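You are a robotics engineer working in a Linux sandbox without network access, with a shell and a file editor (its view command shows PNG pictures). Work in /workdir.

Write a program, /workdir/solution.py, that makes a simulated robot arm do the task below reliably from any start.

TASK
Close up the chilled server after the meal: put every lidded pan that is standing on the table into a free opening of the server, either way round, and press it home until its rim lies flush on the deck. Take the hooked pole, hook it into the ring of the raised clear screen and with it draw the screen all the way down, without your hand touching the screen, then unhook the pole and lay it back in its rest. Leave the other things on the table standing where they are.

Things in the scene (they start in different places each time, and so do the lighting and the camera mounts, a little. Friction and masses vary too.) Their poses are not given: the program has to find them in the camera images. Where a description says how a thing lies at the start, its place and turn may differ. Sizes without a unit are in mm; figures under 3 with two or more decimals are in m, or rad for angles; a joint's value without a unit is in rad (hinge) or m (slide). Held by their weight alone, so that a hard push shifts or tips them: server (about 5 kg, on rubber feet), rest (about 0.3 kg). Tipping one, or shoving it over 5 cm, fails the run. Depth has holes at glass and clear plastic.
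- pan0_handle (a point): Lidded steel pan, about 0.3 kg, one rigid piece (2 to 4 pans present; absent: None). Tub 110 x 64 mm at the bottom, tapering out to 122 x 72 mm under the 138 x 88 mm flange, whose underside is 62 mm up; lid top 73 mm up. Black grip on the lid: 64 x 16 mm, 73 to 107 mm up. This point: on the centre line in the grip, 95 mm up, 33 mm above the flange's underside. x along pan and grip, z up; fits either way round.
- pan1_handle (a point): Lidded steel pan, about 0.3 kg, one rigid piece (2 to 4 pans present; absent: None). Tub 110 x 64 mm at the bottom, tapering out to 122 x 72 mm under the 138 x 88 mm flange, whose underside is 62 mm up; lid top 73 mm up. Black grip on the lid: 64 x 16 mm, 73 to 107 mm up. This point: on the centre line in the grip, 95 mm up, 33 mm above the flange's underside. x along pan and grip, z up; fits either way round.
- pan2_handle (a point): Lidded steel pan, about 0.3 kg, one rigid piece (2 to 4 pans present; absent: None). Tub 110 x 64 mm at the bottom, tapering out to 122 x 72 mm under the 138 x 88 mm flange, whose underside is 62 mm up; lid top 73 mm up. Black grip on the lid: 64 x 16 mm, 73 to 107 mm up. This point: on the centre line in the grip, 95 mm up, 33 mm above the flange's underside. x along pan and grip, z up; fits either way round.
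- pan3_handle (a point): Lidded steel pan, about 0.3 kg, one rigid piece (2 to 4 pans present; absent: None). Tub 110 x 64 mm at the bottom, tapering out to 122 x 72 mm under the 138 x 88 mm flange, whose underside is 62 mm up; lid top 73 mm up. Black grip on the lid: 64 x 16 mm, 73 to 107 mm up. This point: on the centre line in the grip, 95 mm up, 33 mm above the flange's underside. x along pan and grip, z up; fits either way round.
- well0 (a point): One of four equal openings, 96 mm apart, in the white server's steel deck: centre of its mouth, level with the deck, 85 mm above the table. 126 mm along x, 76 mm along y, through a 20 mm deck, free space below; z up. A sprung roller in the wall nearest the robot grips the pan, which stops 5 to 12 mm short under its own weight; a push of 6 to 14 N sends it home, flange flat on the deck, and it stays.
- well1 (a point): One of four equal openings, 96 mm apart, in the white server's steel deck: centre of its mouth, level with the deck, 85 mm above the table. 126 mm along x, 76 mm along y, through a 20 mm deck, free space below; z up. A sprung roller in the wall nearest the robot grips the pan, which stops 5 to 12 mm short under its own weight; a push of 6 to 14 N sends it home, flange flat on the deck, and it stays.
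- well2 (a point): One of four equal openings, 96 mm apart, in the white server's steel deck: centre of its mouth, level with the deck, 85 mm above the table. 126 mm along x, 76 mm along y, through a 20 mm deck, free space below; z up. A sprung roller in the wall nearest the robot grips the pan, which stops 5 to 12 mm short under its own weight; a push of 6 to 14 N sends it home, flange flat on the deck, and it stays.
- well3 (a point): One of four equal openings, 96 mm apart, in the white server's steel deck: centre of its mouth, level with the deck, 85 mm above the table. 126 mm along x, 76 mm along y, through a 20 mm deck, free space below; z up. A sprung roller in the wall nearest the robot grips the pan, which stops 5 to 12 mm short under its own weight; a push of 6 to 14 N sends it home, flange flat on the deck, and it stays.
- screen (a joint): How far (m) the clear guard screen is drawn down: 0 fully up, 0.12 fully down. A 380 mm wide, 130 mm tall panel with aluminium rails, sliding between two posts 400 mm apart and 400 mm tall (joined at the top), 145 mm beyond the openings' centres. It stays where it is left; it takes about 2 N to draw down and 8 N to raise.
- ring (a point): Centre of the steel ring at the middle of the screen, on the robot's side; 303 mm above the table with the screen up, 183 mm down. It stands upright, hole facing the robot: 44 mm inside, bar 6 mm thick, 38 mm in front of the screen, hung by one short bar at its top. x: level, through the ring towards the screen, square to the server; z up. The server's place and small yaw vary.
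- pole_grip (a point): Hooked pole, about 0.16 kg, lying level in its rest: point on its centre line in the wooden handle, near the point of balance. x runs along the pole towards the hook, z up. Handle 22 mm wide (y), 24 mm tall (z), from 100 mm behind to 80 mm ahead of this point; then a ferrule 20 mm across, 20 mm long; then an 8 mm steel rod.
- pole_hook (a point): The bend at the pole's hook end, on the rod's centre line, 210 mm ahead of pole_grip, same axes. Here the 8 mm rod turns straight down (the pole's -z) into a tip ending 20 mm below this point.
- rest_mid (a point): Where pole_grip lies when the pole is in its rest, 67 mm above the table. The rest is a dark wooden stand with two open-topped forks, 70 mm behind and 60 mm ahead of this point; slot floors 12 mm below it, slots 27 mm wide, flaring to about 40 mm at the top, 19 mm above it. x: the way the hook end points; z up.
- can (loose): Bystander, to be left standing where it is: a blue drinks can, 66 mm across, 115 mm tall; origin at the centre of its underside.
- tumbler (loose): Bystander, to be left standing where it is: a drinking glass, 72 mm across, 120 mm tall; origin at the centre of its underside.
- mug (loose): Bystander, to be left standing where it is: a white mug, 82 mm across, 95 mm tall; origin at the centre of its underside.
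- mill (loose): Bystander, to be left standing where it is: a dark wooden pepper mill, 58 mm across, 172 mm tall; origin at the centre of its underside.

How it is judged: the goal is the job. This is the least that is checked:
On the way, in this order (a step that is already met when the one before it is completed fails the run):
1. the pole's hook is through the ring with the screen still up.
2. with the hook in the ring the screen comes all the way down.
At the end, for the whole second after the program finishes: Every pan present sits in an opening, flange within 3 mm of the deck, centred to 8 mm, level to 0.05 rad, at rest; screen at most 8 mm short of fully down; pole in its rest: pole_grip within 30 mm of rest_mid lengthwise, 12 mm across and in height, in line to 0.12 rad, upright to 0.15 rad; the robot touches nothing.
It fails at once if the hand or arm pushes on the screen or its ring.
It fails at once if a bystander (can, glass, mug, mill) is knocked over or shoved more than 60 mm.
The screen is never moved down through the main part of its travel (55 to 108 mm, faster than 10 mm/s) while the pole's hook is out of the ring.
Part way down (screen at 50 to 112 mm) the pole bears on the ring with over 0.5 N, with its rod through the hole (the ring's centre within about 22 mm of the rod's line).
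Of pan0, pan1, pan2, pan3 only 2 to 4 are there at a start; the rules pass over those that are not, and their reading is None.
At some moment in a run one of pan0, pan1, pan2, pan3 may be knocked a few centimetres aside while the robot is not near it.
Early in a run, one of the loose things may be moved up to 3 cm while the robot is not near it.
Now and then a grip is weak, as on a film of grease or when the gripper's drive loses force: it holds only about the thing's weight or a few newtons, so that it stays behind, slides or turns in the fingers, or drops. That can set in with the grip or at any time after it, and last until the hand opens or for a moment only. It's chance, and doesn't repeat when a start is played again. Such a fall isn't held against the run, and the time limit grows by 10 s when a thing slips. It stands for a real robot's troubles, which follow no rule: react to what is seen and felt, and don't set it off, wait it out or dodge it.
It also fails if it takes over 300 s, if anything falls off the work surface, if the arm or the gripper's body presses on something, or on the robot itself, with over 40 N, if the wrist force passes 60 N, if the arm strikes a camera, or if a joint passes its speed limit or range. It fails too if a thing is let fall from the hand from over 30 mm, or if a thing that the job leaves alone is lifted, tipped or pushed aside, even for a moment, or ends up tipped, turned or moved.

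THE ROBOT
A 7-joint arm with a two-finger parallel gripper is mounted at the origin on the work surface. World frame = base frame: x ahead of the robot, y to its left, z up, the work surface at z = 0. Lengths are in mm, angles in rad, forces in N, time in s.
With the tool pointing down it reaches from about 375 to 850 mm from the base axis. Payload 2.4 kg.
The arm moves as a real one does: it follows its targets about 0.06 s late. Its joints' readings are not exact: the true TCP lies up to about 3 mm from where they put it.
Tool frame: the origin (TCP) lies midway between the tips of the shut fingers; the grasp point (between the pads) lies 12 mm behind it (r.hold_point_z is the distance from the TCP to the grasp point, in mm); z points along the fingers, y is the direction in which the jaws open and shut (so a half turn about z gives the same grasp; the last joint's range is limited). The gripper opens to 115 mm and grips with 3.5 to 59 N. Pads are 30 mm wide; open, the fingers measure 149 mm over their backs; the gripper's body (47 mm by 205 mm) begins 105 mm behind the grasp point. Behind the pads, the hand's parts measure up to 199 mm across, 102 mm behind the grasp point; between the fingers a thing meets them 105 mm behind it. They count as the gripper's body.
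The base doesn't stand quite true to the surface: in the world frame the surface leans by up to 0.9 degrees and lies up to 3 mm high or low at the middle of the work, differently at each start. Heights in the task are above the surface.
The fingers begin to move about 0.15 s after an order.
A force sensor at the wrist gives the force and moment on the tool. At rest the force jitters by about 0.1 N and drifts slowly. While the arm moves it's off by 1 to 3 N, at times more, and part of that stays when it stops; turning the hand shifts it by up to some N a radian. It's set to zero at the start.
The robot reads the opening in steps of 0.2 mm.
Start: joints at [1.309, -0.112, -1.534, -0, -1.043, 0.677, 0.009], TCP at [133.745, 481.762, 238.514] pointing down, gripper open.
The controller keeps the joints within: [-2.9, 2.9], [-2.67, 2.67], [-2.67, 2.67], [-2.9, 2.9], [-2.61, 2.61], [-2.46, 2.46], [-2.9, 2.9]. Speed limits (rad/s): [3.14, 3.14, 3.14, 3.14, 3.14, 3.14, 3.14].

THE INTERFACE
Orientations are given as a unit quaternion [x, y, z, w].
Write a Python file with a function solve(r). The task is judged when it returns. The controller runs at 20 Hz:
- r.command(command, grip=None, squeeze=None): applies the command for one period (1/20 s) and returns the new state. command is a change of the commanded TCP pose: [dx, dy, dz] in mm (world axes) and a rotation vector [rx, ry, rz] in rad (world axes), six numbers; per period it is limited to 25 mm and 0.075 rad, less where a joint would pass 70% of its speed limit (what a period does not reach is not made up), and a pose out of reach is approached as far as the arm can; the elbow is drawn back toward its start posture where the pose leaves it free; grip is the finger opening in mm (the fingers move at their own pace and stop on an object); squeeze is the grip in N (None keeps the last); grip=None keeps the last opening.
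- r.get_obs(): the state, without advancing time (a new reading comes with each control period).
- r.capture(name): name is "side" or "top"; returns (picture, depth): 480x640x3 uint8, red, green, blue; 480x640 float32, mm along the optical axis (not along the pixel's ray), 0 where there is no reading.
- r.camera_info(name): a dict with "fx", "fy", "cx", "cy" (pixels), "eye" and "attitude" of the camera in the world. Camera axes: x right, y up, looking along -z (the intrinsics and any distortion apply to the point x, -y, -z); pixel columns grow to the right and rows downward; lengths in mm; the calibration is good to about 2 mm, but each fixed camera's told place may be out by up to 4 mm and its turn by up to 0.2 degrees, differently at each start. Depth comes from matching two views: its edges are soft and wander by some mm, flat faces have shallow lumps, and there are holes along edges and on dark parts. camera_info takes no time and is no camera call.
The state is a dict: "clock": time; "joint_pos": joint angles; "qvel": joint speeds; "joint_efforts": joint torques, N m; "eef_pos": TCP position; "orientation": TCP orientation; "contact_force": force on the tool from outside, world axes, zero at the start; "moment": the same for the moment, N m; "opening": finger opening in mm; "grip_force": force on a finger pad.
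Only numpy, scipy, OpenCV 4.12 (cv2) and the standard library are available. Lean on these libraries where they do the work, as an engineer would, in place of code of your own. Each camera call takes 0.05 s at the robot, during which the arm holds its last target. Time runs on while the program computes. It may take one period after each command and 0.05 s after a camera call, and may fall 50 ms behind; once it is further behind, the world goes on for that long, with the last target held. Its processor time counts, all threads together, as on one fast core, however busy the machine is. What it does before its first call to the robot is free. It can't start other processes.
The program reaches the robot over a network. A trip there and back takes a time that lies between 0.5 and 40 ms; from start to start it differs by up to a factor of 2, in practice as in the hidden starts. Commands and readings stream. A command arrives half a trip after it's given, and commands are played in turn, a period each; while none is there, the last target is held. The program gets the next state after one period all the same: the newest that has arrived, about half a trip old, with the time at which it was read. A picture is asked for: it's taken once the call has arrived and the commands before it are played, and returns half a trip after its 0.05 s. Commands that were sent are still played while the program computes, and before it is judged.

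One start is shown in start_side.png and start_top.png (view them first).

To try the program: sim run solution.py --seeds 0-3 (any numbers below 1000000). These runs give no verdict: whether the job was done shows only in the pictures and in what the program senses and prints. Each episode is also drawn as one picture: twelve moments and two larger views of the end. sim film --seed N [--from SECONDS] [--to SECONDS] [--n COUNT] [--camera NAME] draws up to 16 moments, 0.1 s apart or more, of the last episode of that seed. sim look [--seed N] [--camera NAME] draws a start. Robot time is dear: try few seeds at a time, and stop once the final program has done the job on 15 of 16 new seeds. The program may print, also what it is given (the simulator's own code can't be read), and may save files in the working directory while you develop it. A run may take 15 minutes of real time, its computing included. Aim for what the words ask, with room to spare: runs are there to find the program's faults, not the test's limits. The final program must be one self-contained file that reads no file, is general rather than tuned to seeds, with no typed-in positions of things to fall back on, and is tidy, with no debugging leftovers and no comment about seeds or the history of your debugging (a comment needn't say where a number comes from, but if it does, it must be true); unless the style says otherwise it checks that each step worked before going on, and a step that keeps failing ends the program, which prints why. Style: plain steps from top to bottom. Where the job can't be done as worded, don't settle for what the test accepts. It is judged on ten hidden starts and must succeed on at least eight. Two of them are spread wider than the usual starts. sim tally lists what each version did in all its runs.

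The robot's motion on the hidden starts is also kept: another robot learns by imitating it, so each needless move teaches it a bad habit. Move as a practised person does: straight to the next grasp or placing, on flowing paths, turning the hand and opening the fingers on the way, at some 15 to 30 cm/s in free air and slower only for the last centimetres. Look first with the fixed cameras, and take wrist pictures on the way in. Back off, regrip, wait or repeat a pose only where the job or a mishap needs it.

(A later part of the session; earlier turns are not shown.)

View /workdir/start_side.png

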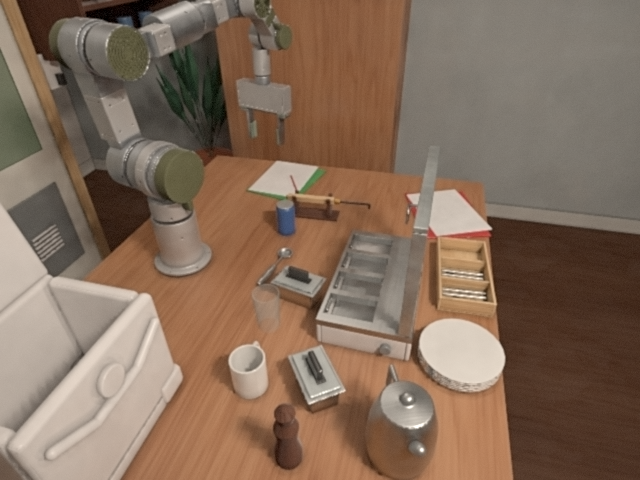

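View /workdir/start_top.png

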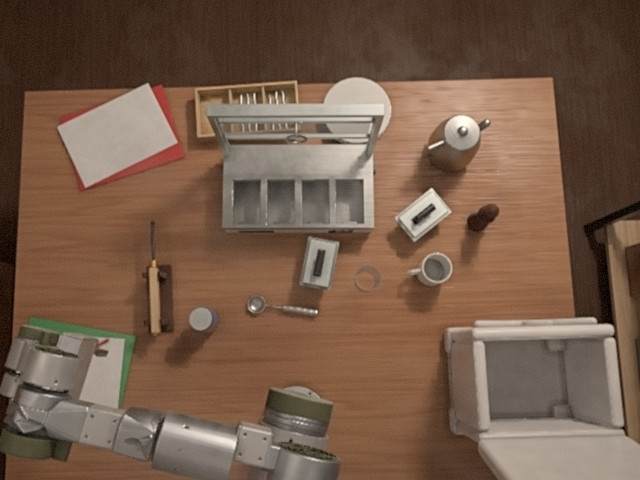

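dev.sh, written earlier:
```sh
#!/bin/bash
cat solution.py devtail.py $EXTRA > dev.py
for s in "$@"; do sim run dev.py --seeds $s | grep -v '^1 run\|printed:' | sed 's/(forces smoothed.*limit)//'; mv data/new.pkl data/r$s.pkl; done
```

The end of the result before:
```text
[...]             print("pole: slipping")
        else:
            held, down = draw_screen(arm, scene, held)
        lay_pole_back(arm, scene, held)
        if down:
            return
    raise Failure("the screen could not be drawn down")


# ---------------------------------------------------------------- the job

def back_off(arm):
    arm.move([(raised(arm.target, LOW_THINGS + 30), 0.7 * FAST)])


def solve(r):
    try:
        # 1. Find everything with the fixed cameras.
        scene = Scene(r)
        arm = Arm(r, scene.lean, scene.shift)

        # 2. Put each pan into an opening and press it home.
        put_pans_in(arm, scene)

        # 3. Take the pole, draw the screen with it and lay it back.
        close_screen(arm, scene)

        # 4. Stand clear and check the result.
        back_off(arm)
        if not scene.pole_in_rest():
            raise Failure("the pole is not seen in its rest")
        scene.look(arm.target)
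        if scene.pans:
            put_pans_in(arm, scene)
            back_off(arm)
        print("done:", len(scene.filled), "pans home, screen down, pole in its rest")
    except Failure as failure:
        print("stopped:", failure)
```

```bash
cd /workdir && sim film --seed 107 --from 26 --to 33.5 --n 16 --camera side; cat dev.sh; cat lg.py; cat an.py
```

```text
picture: /workdir/pics/part_0_107.png
#!/bin/bash
cat solution.py devtail.py $EXTRA > dev.py
for s in "$@"; do sim run dev.py --seeds $s | grep -v '^1 run\|printed:' | sed 's/(forces smoothed.*limit)//'; mv data/new.pkl data/r$s.pkl; done
import pickle,sys,numpy as np
np.set_printoptions(precision=1,suppress=True,linewidth=200)
L,P,I=pickle.load(open(f'data/r{sys.argv[1]}.pkl','rb'));a,b,k=float(sys.argv[2]),float(sys.argv[3]),int(sys.argv[4])
for l in [l for l in L if a<=l['clock']<=b][::k]:
    print('%.2f %s'%(l['clock'],l['tag'][:8]),*l['pose'][:3].round(1),'|',*(l['pose']-l['target'])[:3].round(1),'|F',*l['contact_force'].round(1),'|M',*l['moment'].round(2),'|%.1f %.0f'%(l['opening'],l['grip_force']))
from pv import *
for sd in sys.argv[1:]:
    L,P,I=pickle.load(open(f'data/r{sd}.pkl','rb'));o=[]
    for i,(a,l) in enumerate(zip(L,L[1:])):
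        if a['opening']>24 and l['opening']<=24 and l['grip']==0: o.append('G'+str((l['pose']-l['target'])[:3]))
        if l['tag'].startswith('lower') and a['target'][2]>=168>l['target'][2]: o.append('W'+str((l['pose']-l['target'])[:2]))
    D=[l for l in L if l['tag']=='pull_down'];t=''
    if D:
        z=np.array([l['pose'][2] for l in D]);m=-np.array([l['moment'][1] for l in D]);m-=m[0];i=np.argmax(m>.15);t='lead %.0f travel %.0f load %.2f peak %.2f'%(z[0]-z[i],z[i]-z[-1],np.median(m[i:]),m[i:-4].max())
    print(sd,' '.join(o).replace('  ',' ').replace('[ ','['),t)
```

View /workdir/pics/part_0_107.png

```bash
cd /workdir && ./dev.sh 107; python3 an.py 107; python3 - <<'E'
import pickle,numpy as np
L,P,I=pickle.load(open('data/r107.pkl','rb'))
t=[l['clock'] for l in L if l['tag']=='pull_down'];print(t[0],t[-1])
import subprocess
print(subprocess.run(['python3','lg.py','107',str(t[0]-.3),str(t[-1]+.5),'1'],capture_output=True,text=True).stdout)
E
```

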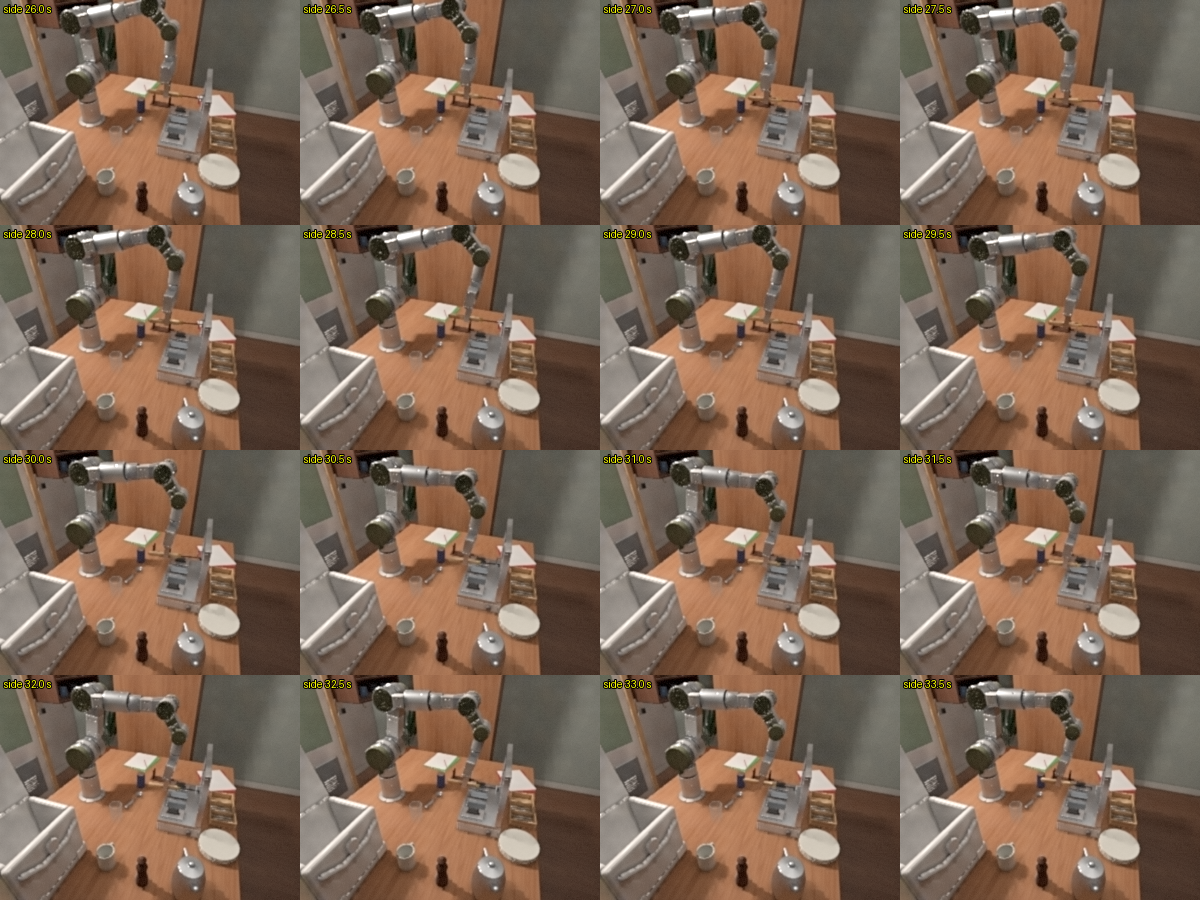

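```text
seed 107: ran (32.97 s, 0.61 s of it while the program computed)
  peaks : {'wrist_N': 22.3, 'joint_speed': 0.48}
    9.3 lower_into_well (None, array([ 5.5, -0.4,  1.8]))
    16.4 lower_into_well (None, array([5.8, 1.4, 0.6]))
    21.8 pole_in_hand [-10.  16.   0.]
    25.3 pull_down (np.float64(-1.3), 'drop before 12.8')
    31.6 done: 2 pans home, screen down, pole in its rest
    31.7 final [array([ 1.4, -1. , -1.8]), array([ 0.4, -1.7, -0.2])] drop [np.float32(119.093506)]
    31.7 weak onsets []
seed 107 drawn, picture: /workdir/pics/film_85_107.png
107 G[-0.  0.6 1.5] W[0.5 0. ] G[0.8 0.2 0.3] W[0.5 -0.1] G[0.9 -0.4 1.2] lead 22 travel 112 load 0.41 peak 0.48
23.275 25.325
22.98 pass_rin 520.6 25.3 282.4 | -4.3 -0.7 0.3 |F -0.3 0.1 -2.2 |M -0.05 -0.02 0.02 |21.7 59
23.02 pass_rin 523.2 25.3 282.3 | -3.1 -0.7 0.1 |F -0.3 -0.0 -1.7 |M -0.04 -0.05 0.01 |21.7 59
23.07 pass_rin 525.4 25.4 282.1 | -1.7 -0.7 -0.1 |F -0.3 -0.1 -2.1 |M -0.03 -0.06 0.01 |21.7 59
23.12 pass_rin 527.0 25.4 281.9 | -0.5 -0.7 -0.2 |F -0.2 -0.1 -2.3 |M -0.04 -0.04 0.01 |21.7 59
23.18 pass_rin 528.0 25.5 281.9 | 0.4 -0.7 -0.3 |F -0.0 -0.1 -2.1 |M -0.04 -0.02 0.01 |21.7 59
23.23 pass_rin 528.5 25.4 282.0 | 0.9 -0.7 -0.2 |F -0.2 -0.0 -2.2 |M -0.05 -0.02 0.01 |21.7 59
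23.27 pull_dow 528.6 25.4 282.2 | 1.0 -0.7 1.0 |F -0.4 0.1 -1.9 |M -0.06 0.02 0.02 |21.7 59
23.32 pull_dow 528.5 25.4 282.4 | 1.0 -0.7 3.2 |F -0.4 0.0 -1.8 |M -0.04 -0.0 0.02 |21.7 59
23.38 pull_dow 528.6 25.4 282.3 | 1.0 -0.7 5.9 |F -0.3 -0.1 -1.7 |M -0.03 0.01 0.02 |21.7 59
23.43 pull_dow 528.8 25.4 282.1 | 1.2 -0.7 8.5 |F -0.2 -0.3 -0.8 |M -0.06 0.02 0.01 |21.7 59
23.48 pull_dow 529.3 25.4 281.2 | 1.7 -0.8 10.3 |F 0.5 0.0 -1.0 |M -0.04 -0.06 0.01 |21.7 59
23.52 pull_dow 529.9 25.6 278.2 | 2.3 -0.6 10.0 |F 0.1 0.1 -2.1 |M -0.02 -0.05 0.01 |21.7 59
23.57 pull_dow 529.3 25.9 273.6 | 1.7 -0.2 8.2 |F -0.7 0.2 -2.3 |M -0.03 0.04 0.01 |21.7 59
23.62 pull_dow 528.0 26.0 269.4 | 0.5 -0.1 6.8 |F -0.9 -0.4 -1.9 |M -0.04 0.03 0.0 |21.7 59
23.68 pull_dow 527.9 26.0 266.3 | 0.3 -0.2 6.4 |F 0.0 -0.2 -1.4 |M -0.03 -0.04 0.01 |21.7 59
23.73 pull_dow 528.4 26.0 263.5 | 0.8 -0.2 6.4 |F 0.1 -0.1 -1.7 |M -0.03 -0.04 0.0 |21.7 59
23.77 pull_dow 528.6 26.0 260.5 | 1.0 -0.1 6.1 |F -1.3 -0.1 -0.3 |M 0.0 -0.26 0.05 |21.7 59
23.82 pull_dow 528.5 26.0 257.5 | 0.9 -0.1 6.9 |F -0.7 0.3 -0.3 |M 0.04 -0.22 0.08 |21.7 59
23.88 pull_dow 529.0 26.2 255.3 | 1.4 0.1 8.9 |F -1.0 0.7 0.7 |M 0.1 -0.24 0.1 |21.7 59
23.93 pull_dow 529.4 26.3 252.9 | 1.9 0.2 10.8 |F -1.1 0.6 0.9 |M 0.08 -0.3 0.09 |21.7 59
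23.98 pull_dow 529.8 26.3 249.5 | 2.2 0.2 11.6 |F 0.0 -0.1 0.4 |M 0.08 -0.4 0.08 |21.7 59
24.02 pull_dow 529.8 26.4 245.1 | 2.2 0.2 11.4 |F 0.6 0.3 0.2 |M 0.09 -0.47 0.09 |21.7 59
24.07 pull_dow 529.6 26.4 240.3 | 2.1 0.2 10.9 |F 0.7 0.1 -0.2 |M 0.09 -0.42 0.09 |21.7 59
24.12 pull_dow 529.1 26.4 235.9 | 1.5 0.2 10.7 |F 0.0 0.6 0.5 |M 0.09 -0.39 0.09 |21.7 59
24.18 pull_dow 528.9 26.4 231.8 | 1.3 0.2 10.9 |F 0.0 0.4 -0.1 |M 0.09 -0.39 0.1 |21.7 59
24.23 pull_dow 528.9 26.4 227.9 | 1.3 0.2 11.2 |F -0.3 0.7 -0.2 |M 0.11 -0.39 0.11 |21.7 59
24.27 pull_dow 528.9 26.4 223.9 | 1.3 0.2 11.5 |F -0.2 1.1 -0.3 |M 0.14 -0.38 0.15 |21.7 59
24.32 pull_dow 528.9 26.3 220.0 | 1.3 0.2 11.8 |F -0.1 0.9 -0.2 |M 0.15 -0.36 0.15 |21.7 59
24.38 pull_dow 528.9 26.3 216.1 | 1.3 0.2 12.2 |F 0.1 0.7 0.1 |M 0.16 -0.34 0.15 |21.7 59
24.43 pull_dow 528.9 26.3 212.3 | 1.3 0.1 12.7 |F -0.0 1.1 0.4 |M 0.18 -0.31 0.17 |21.7 59
24.48 pull_dow 529.0 26.3 208.3 | 1.4 0.1 12.9 |F -0.3 0.2 0.8 |M 0.18 -0.33 0.17 |21.7 59
24.52 pull_dow 529.0 26.3 203.8 | 1.4 0.2 12.6 |F -0.3 0.5 -0.2 |M 0.19 -0.36 0.18 |21.7 59
24.57 pull_dow 529.0 26.3 199.0 | 1.4 0.2 12.1 |F -0.1 0.9 0.0 |M 0.2 -0.4 0.19 |21.7 59
24.62 pull_dow 528.9 26.3 194.3 | 1.3 0.2 11.6 |F 0.1 0.3 0.1 |M 0.19 -0.4 0.17 |21.7 59
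24.68 pull_dow 528.9 26.3 189.7 | 1.3 0.2 11.3 |F -0.1 0.7 0.5 |M 0.19 -0.41 0.19 |21.7 59
24.73 pull_dow 528.9 26.3 185.2 | 1.3 0.1 11.1 |F -0.0 1.0 -0.0 |M 0.18 -0.42 0.17 |21.7 59
24.77 pull_dow 528.9 26.3 180.8 | 1.3 0.1 10.9 |F -0.2 0.6 -0.3 |M 0.18 -0.42 0.15 |21.7 59
24.82 pull_dow 528.8 26.2 176.5 | 1.2 0.1 10.8 |F -0.6 0.3 0.1 |M 0.17 -0.43 0.15 |21.7 59
24.88 pull_dow 528.8 26.2 172.2 | 1.2 0.1 10.8 |F 0.3 0.8 -0.1 |M 0.15 -0.43 0.14 |21.7 59
24.93 pull_dow 528.8 26.2 167.9 | 1.2 0.1 10.7 |F -0.0 0.8 0.6 |M 0.16 -0.44 0.15 |21.7 59
24.98 pull_dow 528.8 26.2 163.6 | 1.2 0.1 9.7 |F -0.3 0.2 0.3 |M 0.15 -0.45 0.14 |21.7 59
25.02 pull_dow 528.7 26.2 159.3 | 1.2 0.1 7.6 |F -0.1 1.1 -0.2 |M 0.11 -0.46 0.11 |21.7 59
25.07 pull_dow 528.5 26.2 155.2 | 0.9 0.0 4.8 |F -0.2 0.8 -1.2 |M 0.08 -0.37 0.1 |21.7 59
25.12 pull_dow 527.8 26.1 151.9 | 0.2 -0.1 2.7 |F -1.0 0.4 -0.3 |M 0.07 -0.42 0.09 |21.7 59
25.18 pull_dow 527.3 26.0 149.9 | -0.3 -0.1 2.0 |F -1.5 0.4 1.0 |M 0.14 -0.34 0.15 |21.7 59
25.23 pull_dow 527.6 26.1 149.4 | 0.0 -0.1 2.7 |F -0.9 0.9 1.0 |M 0.13 -0.34 0.13 |21.7 59
25.27 pull_dow 528.5 26.2 149.1 | 0.9 0.1 3.7 |F -1.1 0.5 1.6 |M 0.18 -0.49 0.17 |21.7 59
25.32 pull_dow 529.2 26.2 148.3 | 1.6 0.1 4.2 |F -1.8 0.8 3.2 |M 0.23 -0.67 0.2 |21.7 59
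25.38 halt 529.6 26.3 147.3 | 0.0 0.0 0.0 |F -1.4 1.9 3.9 |M 0.41 -0.83 0.31 |21.7 59
25.50 pass_rin 530.2 26.7 146.4 | 0.6 0.4 -0.9 |F -0.9 1.6 4.0 |M 0.37 -0.97 0.33 |21.7 59
25.55 pass_rin 531.3 26.5 145.7 | 1.7 0.3 -1.9 |F -0.3 1.7 3.6 |M 0.37 -1.01 0.29 |21.7 59
25.60 pass_rin 531.4 26.7 145.9 | 1.9 0.4 -2.3 |F 0.5 1.6 3.2 |M 0.39 -1.08 0.33 |21.7 59
25.65 pass_rin 531.4 26.6 146.1 | 1.9 0.3 -3.2 |F 1.0 1.5 2.5 |M 0.38 -1.07 0.31 |21.7 59
25.70 pass_rin 531.3 26.6 146.5 | 2.0 0.3 -4.6 |F 0.5 1.2 1.6 |M 0.29 -0.86 0.24 |21.7 59
25.75 pass_rin 530.7 26.5 147.1 | 1.6 0.3 -6.3 |F 0.8 0.6 0.6 |M 0.19 -0.66 0.18 |21.7 59
25.80 pass_rin 530.1 26.3 148.1 | 1.2 0.1 -8.3 |F 0.7 0.7 -0.4 |M 0.1 -0.47 0.11 |21.7 59
```

```bash
cd /workdir && sim run solution.py --seeds 108-115; sim tally | tail -15
```

```bash
cd /workdir && python3 - <<'E'
import cv2,numpy as np
for name,seeds in (('a',range(100,104)),('b',range(104,108))):
    rows=[cv2.imread(f'pics/film_84_{s}.png')[675:] for s in seeds]
    cv2.imwrite(f'pics/ends_{name}.png',np.vstack(rows))
E
```

```text
seed 108: ran (47.63 s, 0.34 s of it while the program computed)
  peaks (forces smoothed over 0.04 s; joint_speed as a share of its limit): {'wrist_N': 27.48, 'joint_speed': 0.5}
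  printed:
    done: 4 pans home, screen down, pole in its rest
seed 109: ran (36.09 s, 0.23 s of it while the program computed)
  peaks (forces smoothed over 0.04 s; joint_speed as a share of its limit): {'wrist_N': 23.09, 'joint_speed': 0.51}
  printed:
    a pan has been moved
    the grip is weak: gripping again
    done: 2 pans home, screen down, pole in its rest
seed 110: ran (34.48 s, 0.27 s of it while the program computed)
  peaks (forces smoothed over 0.04 s; joint_speed as a share of its limit): {'wrist_N': 27.42, 'joint_speed': 0.51}
  printed:
    the pan met the rim: moving it over
    done: 2 pans home, screen down, pole in its rest
seed 111: ran (33.92 s, 0.21 s of it while the program computed)
  peaks (forces smoothed over 0.04 s; joint_speed as a share of its limit): {'wrist_N': 30.47, 'joint_speed': 0.33}
  printed:
    the pan met the rim: moving it over
    done: 2 pans home, screen down, pole in its rest
seed 112: ran (41.06 s, 0.19 s of it while the program computed)
  peaks (forces smoothed over 0.04 s; joint_speed as a share of its limit): {'wrist_N': 30.06, 'joint_speed': 0.52}
  printed:
    the grip is weak: gripping again
    done: 3 pans home, screen down, pole in its rest
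seed 113: ran (46.41 s, 0.3 s of it while the program computed)
  peaks (forces smoothed over 0.04 s; joint_speed as a share of its limit): {'wrist_N': 23.06, 'joint_speed': 0.31}
  printed:
    done: 4 pans home, screen down, pole in its rest
seed 114: ran (41.19 s, 0.21 s of it while the program computed)
  peaks (forces smoothed over 0.04 s; joint_speed as a share of its limit): {'wrist_N': 24.99, 'joint_speed': 0.51}
  printed:
    done: 3 pans home, screen down, pole in its rest
seed 115: ran (42.15 s, 0.2 s of it while the program computed)
  peaks (forces smoothed over 0.04 s; joint_speed as a share of its limit): {'wrist_N': 26.88, 'joint_speed': 0.51}
  printed:
    done: 3 pans home, screen down, pole in its rest
seed 108 drawn, picture: /workdir/pics/film_93_108.png
seed 109 drawn, picture: /workdir/pics/film_93_109.png
seed 110 drawn, picture: /workdir/pics/film_93_110.png
seed 111 drawn, picture: /workdir/pics/film_93_111.png
seed 112 drawn, picture: /workdir/pics/film_93_112.png
seed 113 drawn, picture: /workdir/pics/film_93_113.png
seed 114 drawn, picture: /workdir/pics/film_93_114.png
seed 115 drawn, picture: /workdir/pics/film_93_115.png
8 run
versions 1-2: 14 runs
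version 3, probe.py: 1 runs, on seeds 0; peak wrist force 4 N, highest fall 0 mm, largest shift of a thing to be left alone 0 mm
version 4, grab.py: 24 runs, on seeds 12-35; peak wrist force 1 N, highest fall 0 mm, largest shift of a thing to be left alone 0 mm
version 5, probe.py: 8 runs, on seeds 1,3-4,9,12,20,24,27; peak wrist force 18 N, highest fall 0 mm, largest shift of a thing to be left alone 0 mm
version 6, dev.py: 2 runs, on seeds 1-2; peak wrist force 29 N, highest fall 4 mm, largest shift of a thing to be left alone 0 mm
version 7, dev.py: 4 runs, on seeds 3-4,7,11; peak wrist force 30 N, highest fall 0 mm, largest shift of a thing to be left alone 0 mm
version 8, dev.py: 8 runs, on seeds 9,12-13,19,21,26,28,33; peak wrist force 36 N, highest fall 1 mm, largest shift of a thing to be left alone 8 mm
version 9, dev.py: 4 runs, on seeds 5,8,15,20; peak wrist force 6 N, highest fall 112 mm, largest shift of a thing to be left alone 0 mm
version 10, dev.py: 2 runs, on seeds 5,15; peak wrist force 26 N, highest fall 0 mm, largest shift of a thing to be left alone 0 mm
version 11, dev.py: 6 runs, on seeds 40-45; peak wrist force 29 N, highest fall 0 mm, largest shift of a thing to be left alone 0 mm
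version 12, dev.py: 3 runs, on seeds 8,20,31; peak wrist force 32 N, highest fall 111 mm, largest shift of a thing to be left alone 14 mm
version 13, solution.py as it stands: 16 runs, on seeds 100-115; peak wrist force 30 N, highest fall 0 mm, largest shift of a thing to be left alone 5 mm
version 14, dev.py: 1 runs, on seeds 107; peak wrist force 22 N, highest fall 0 mm, largest shift of a thing to be left alone 0 mm
```

```bash
cd /workdir && python3 - <<'E'
import cv2,numpy as np
for name,seeds in (('c',range(108,112)),('d',range(112,116))):
    rows=[cv2.imread(f'pics/film_93_{s}.png')[675:] for s in seeds]
    cv2.imwrite(f'pics/ends_{name}.png',np.vstack(rows))
E
sim tally --help | head -20; sim --help | head -30
```

View /workdir/pics/ends_a.png

View /workdir/pics/ends_b.png

View /workdir/pics/ends_c.png

View /workdir/pics/ends_d.png

```text
usage: sim tally [-h] [program]

positional arguments:
  program

options:
  -h, --help  show this help message and exit
usage: sim [-h] {run,look,film,tally} ...

positional arguments:
  {run,look,film,tally}

options:
  -h, --help            show this help message and exit
```

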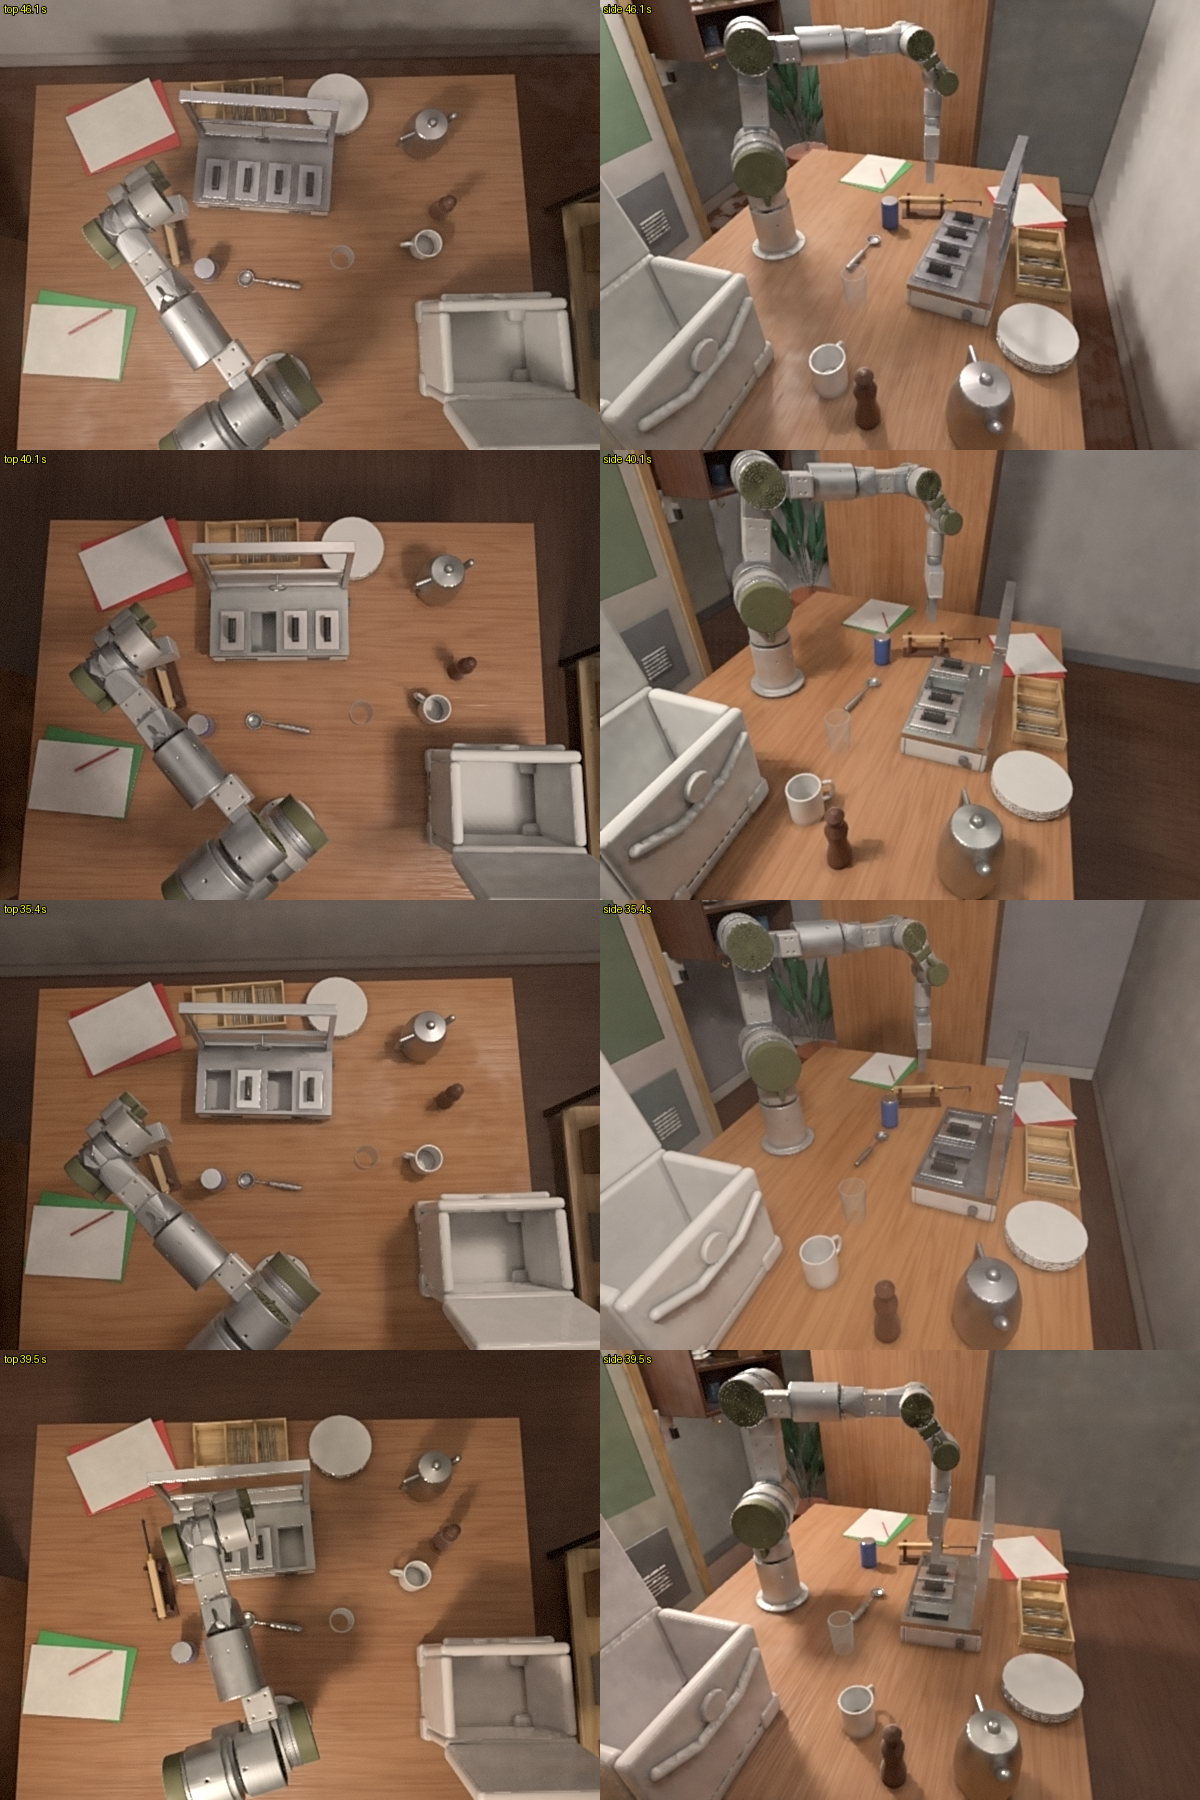

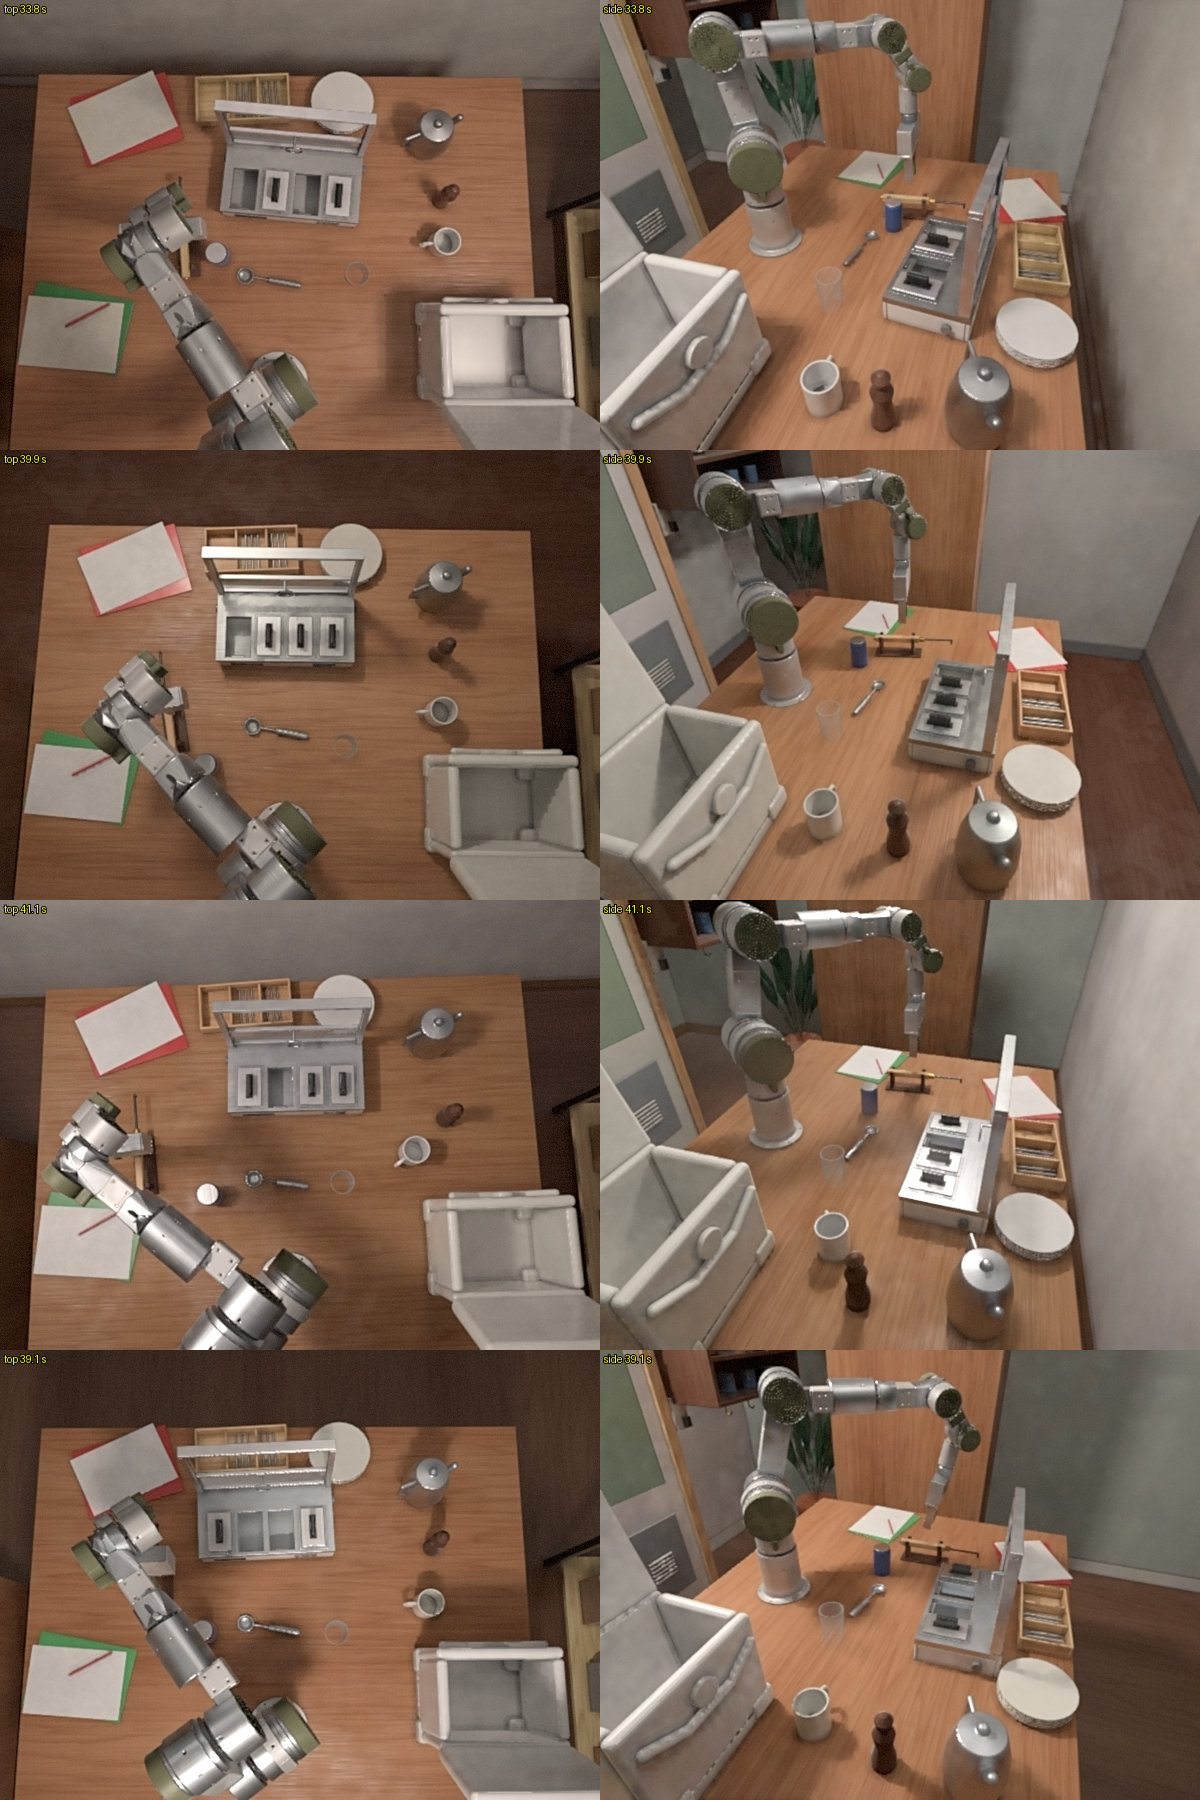

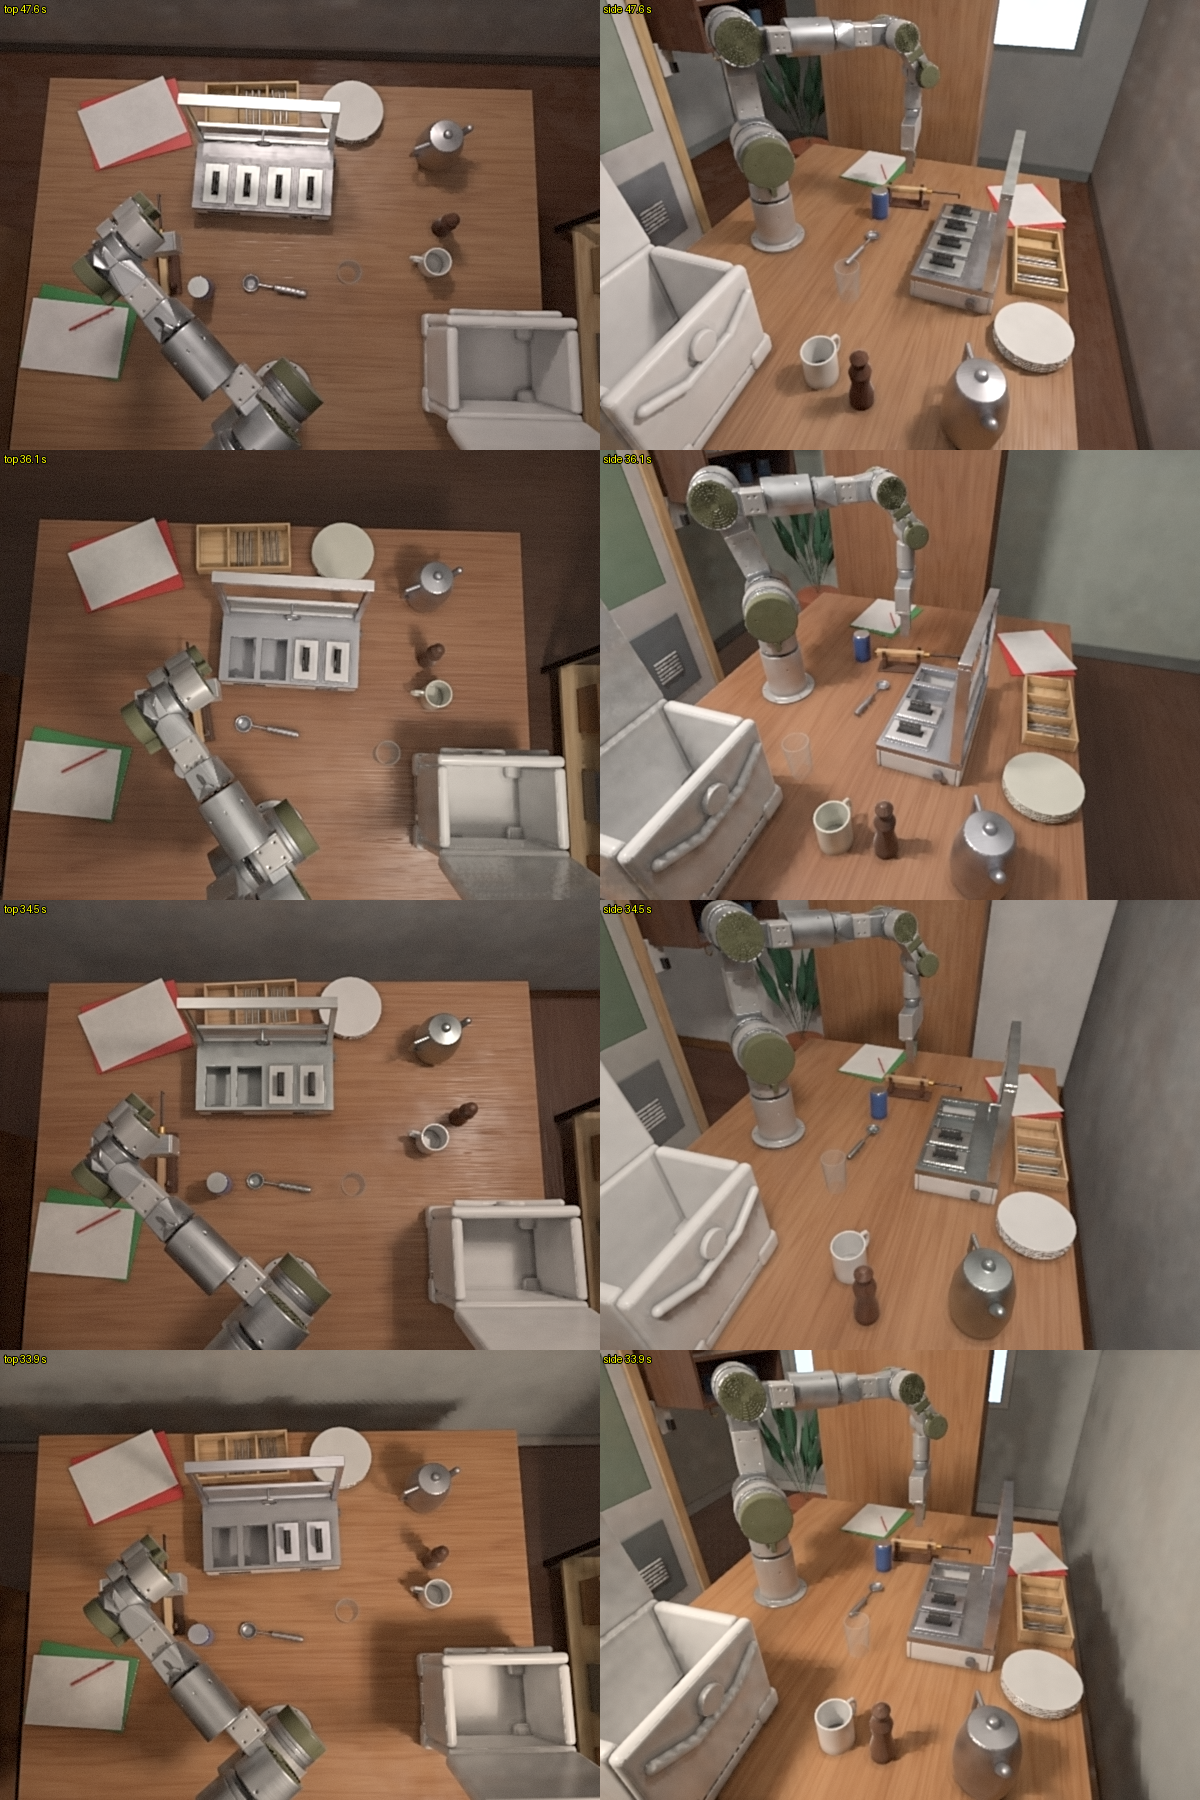

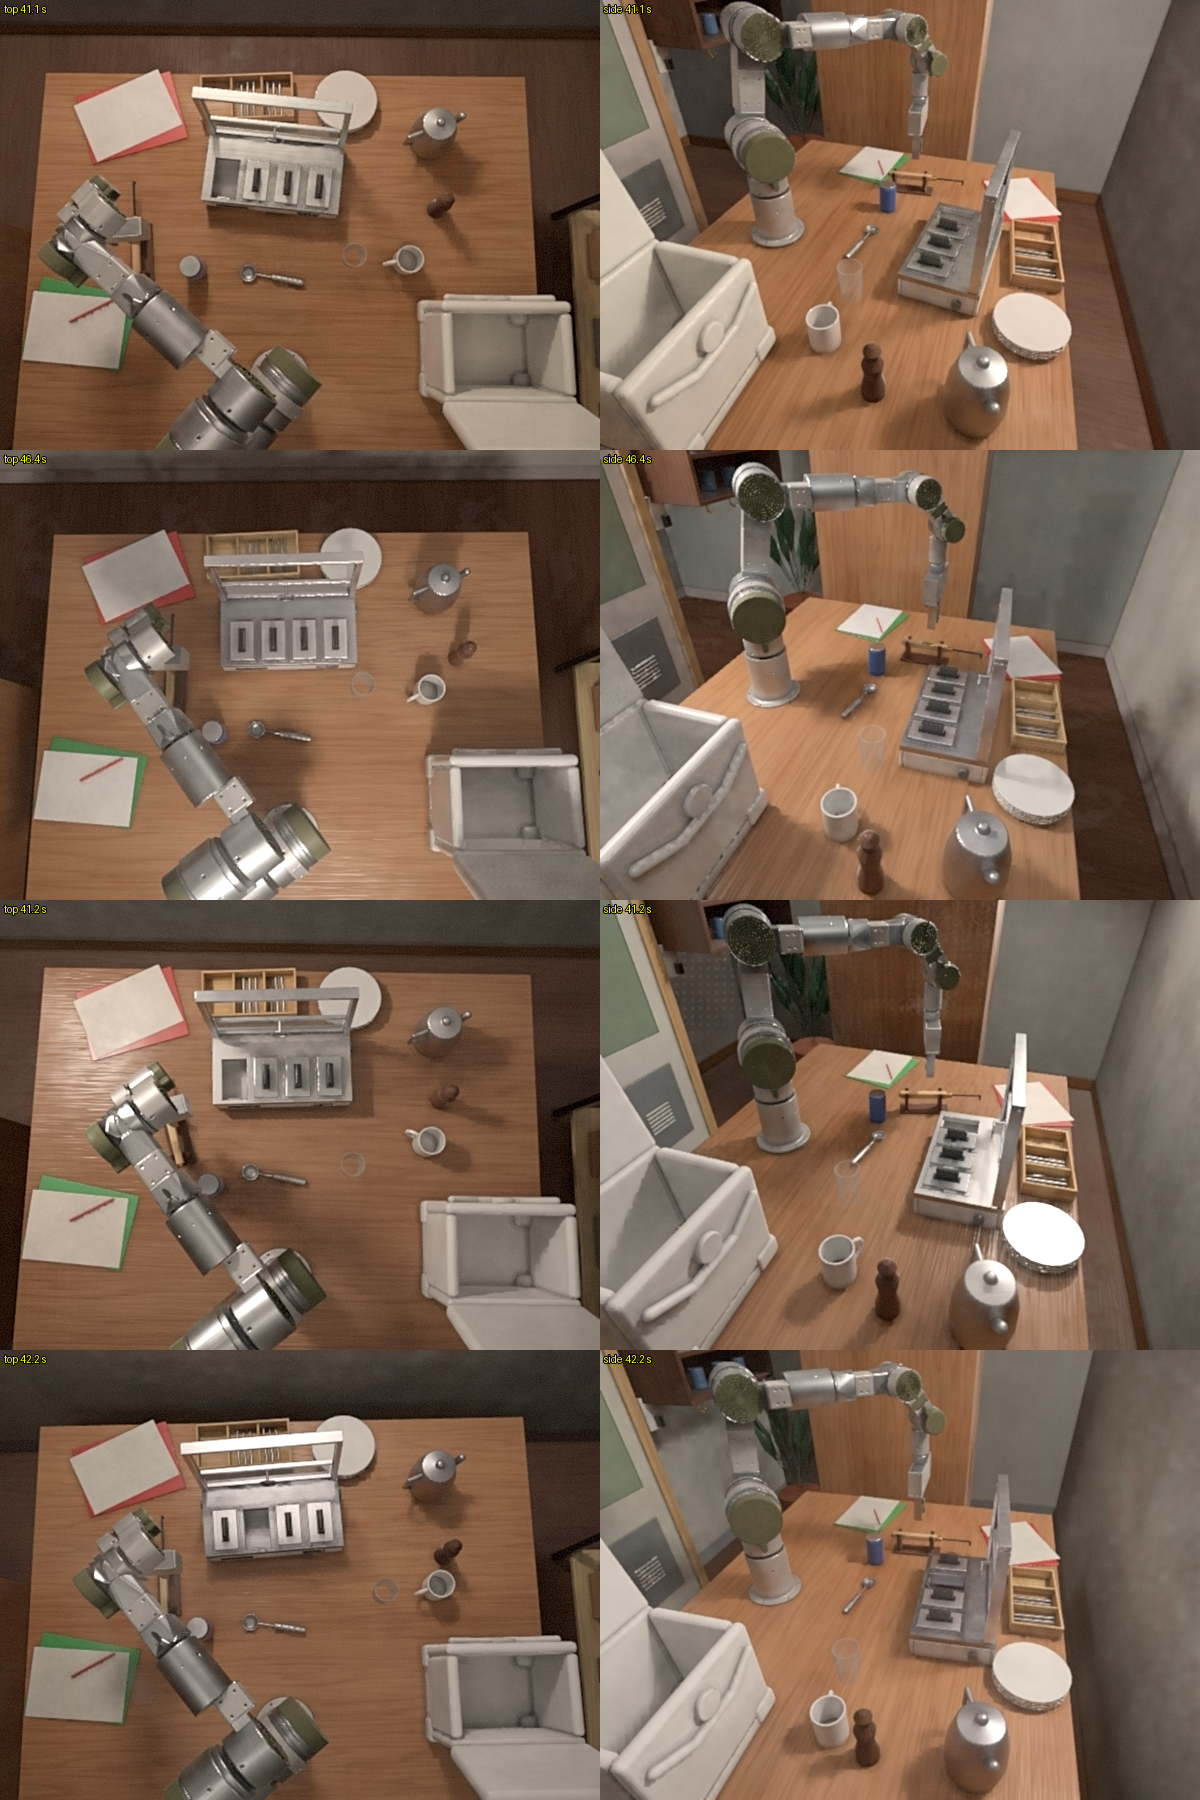

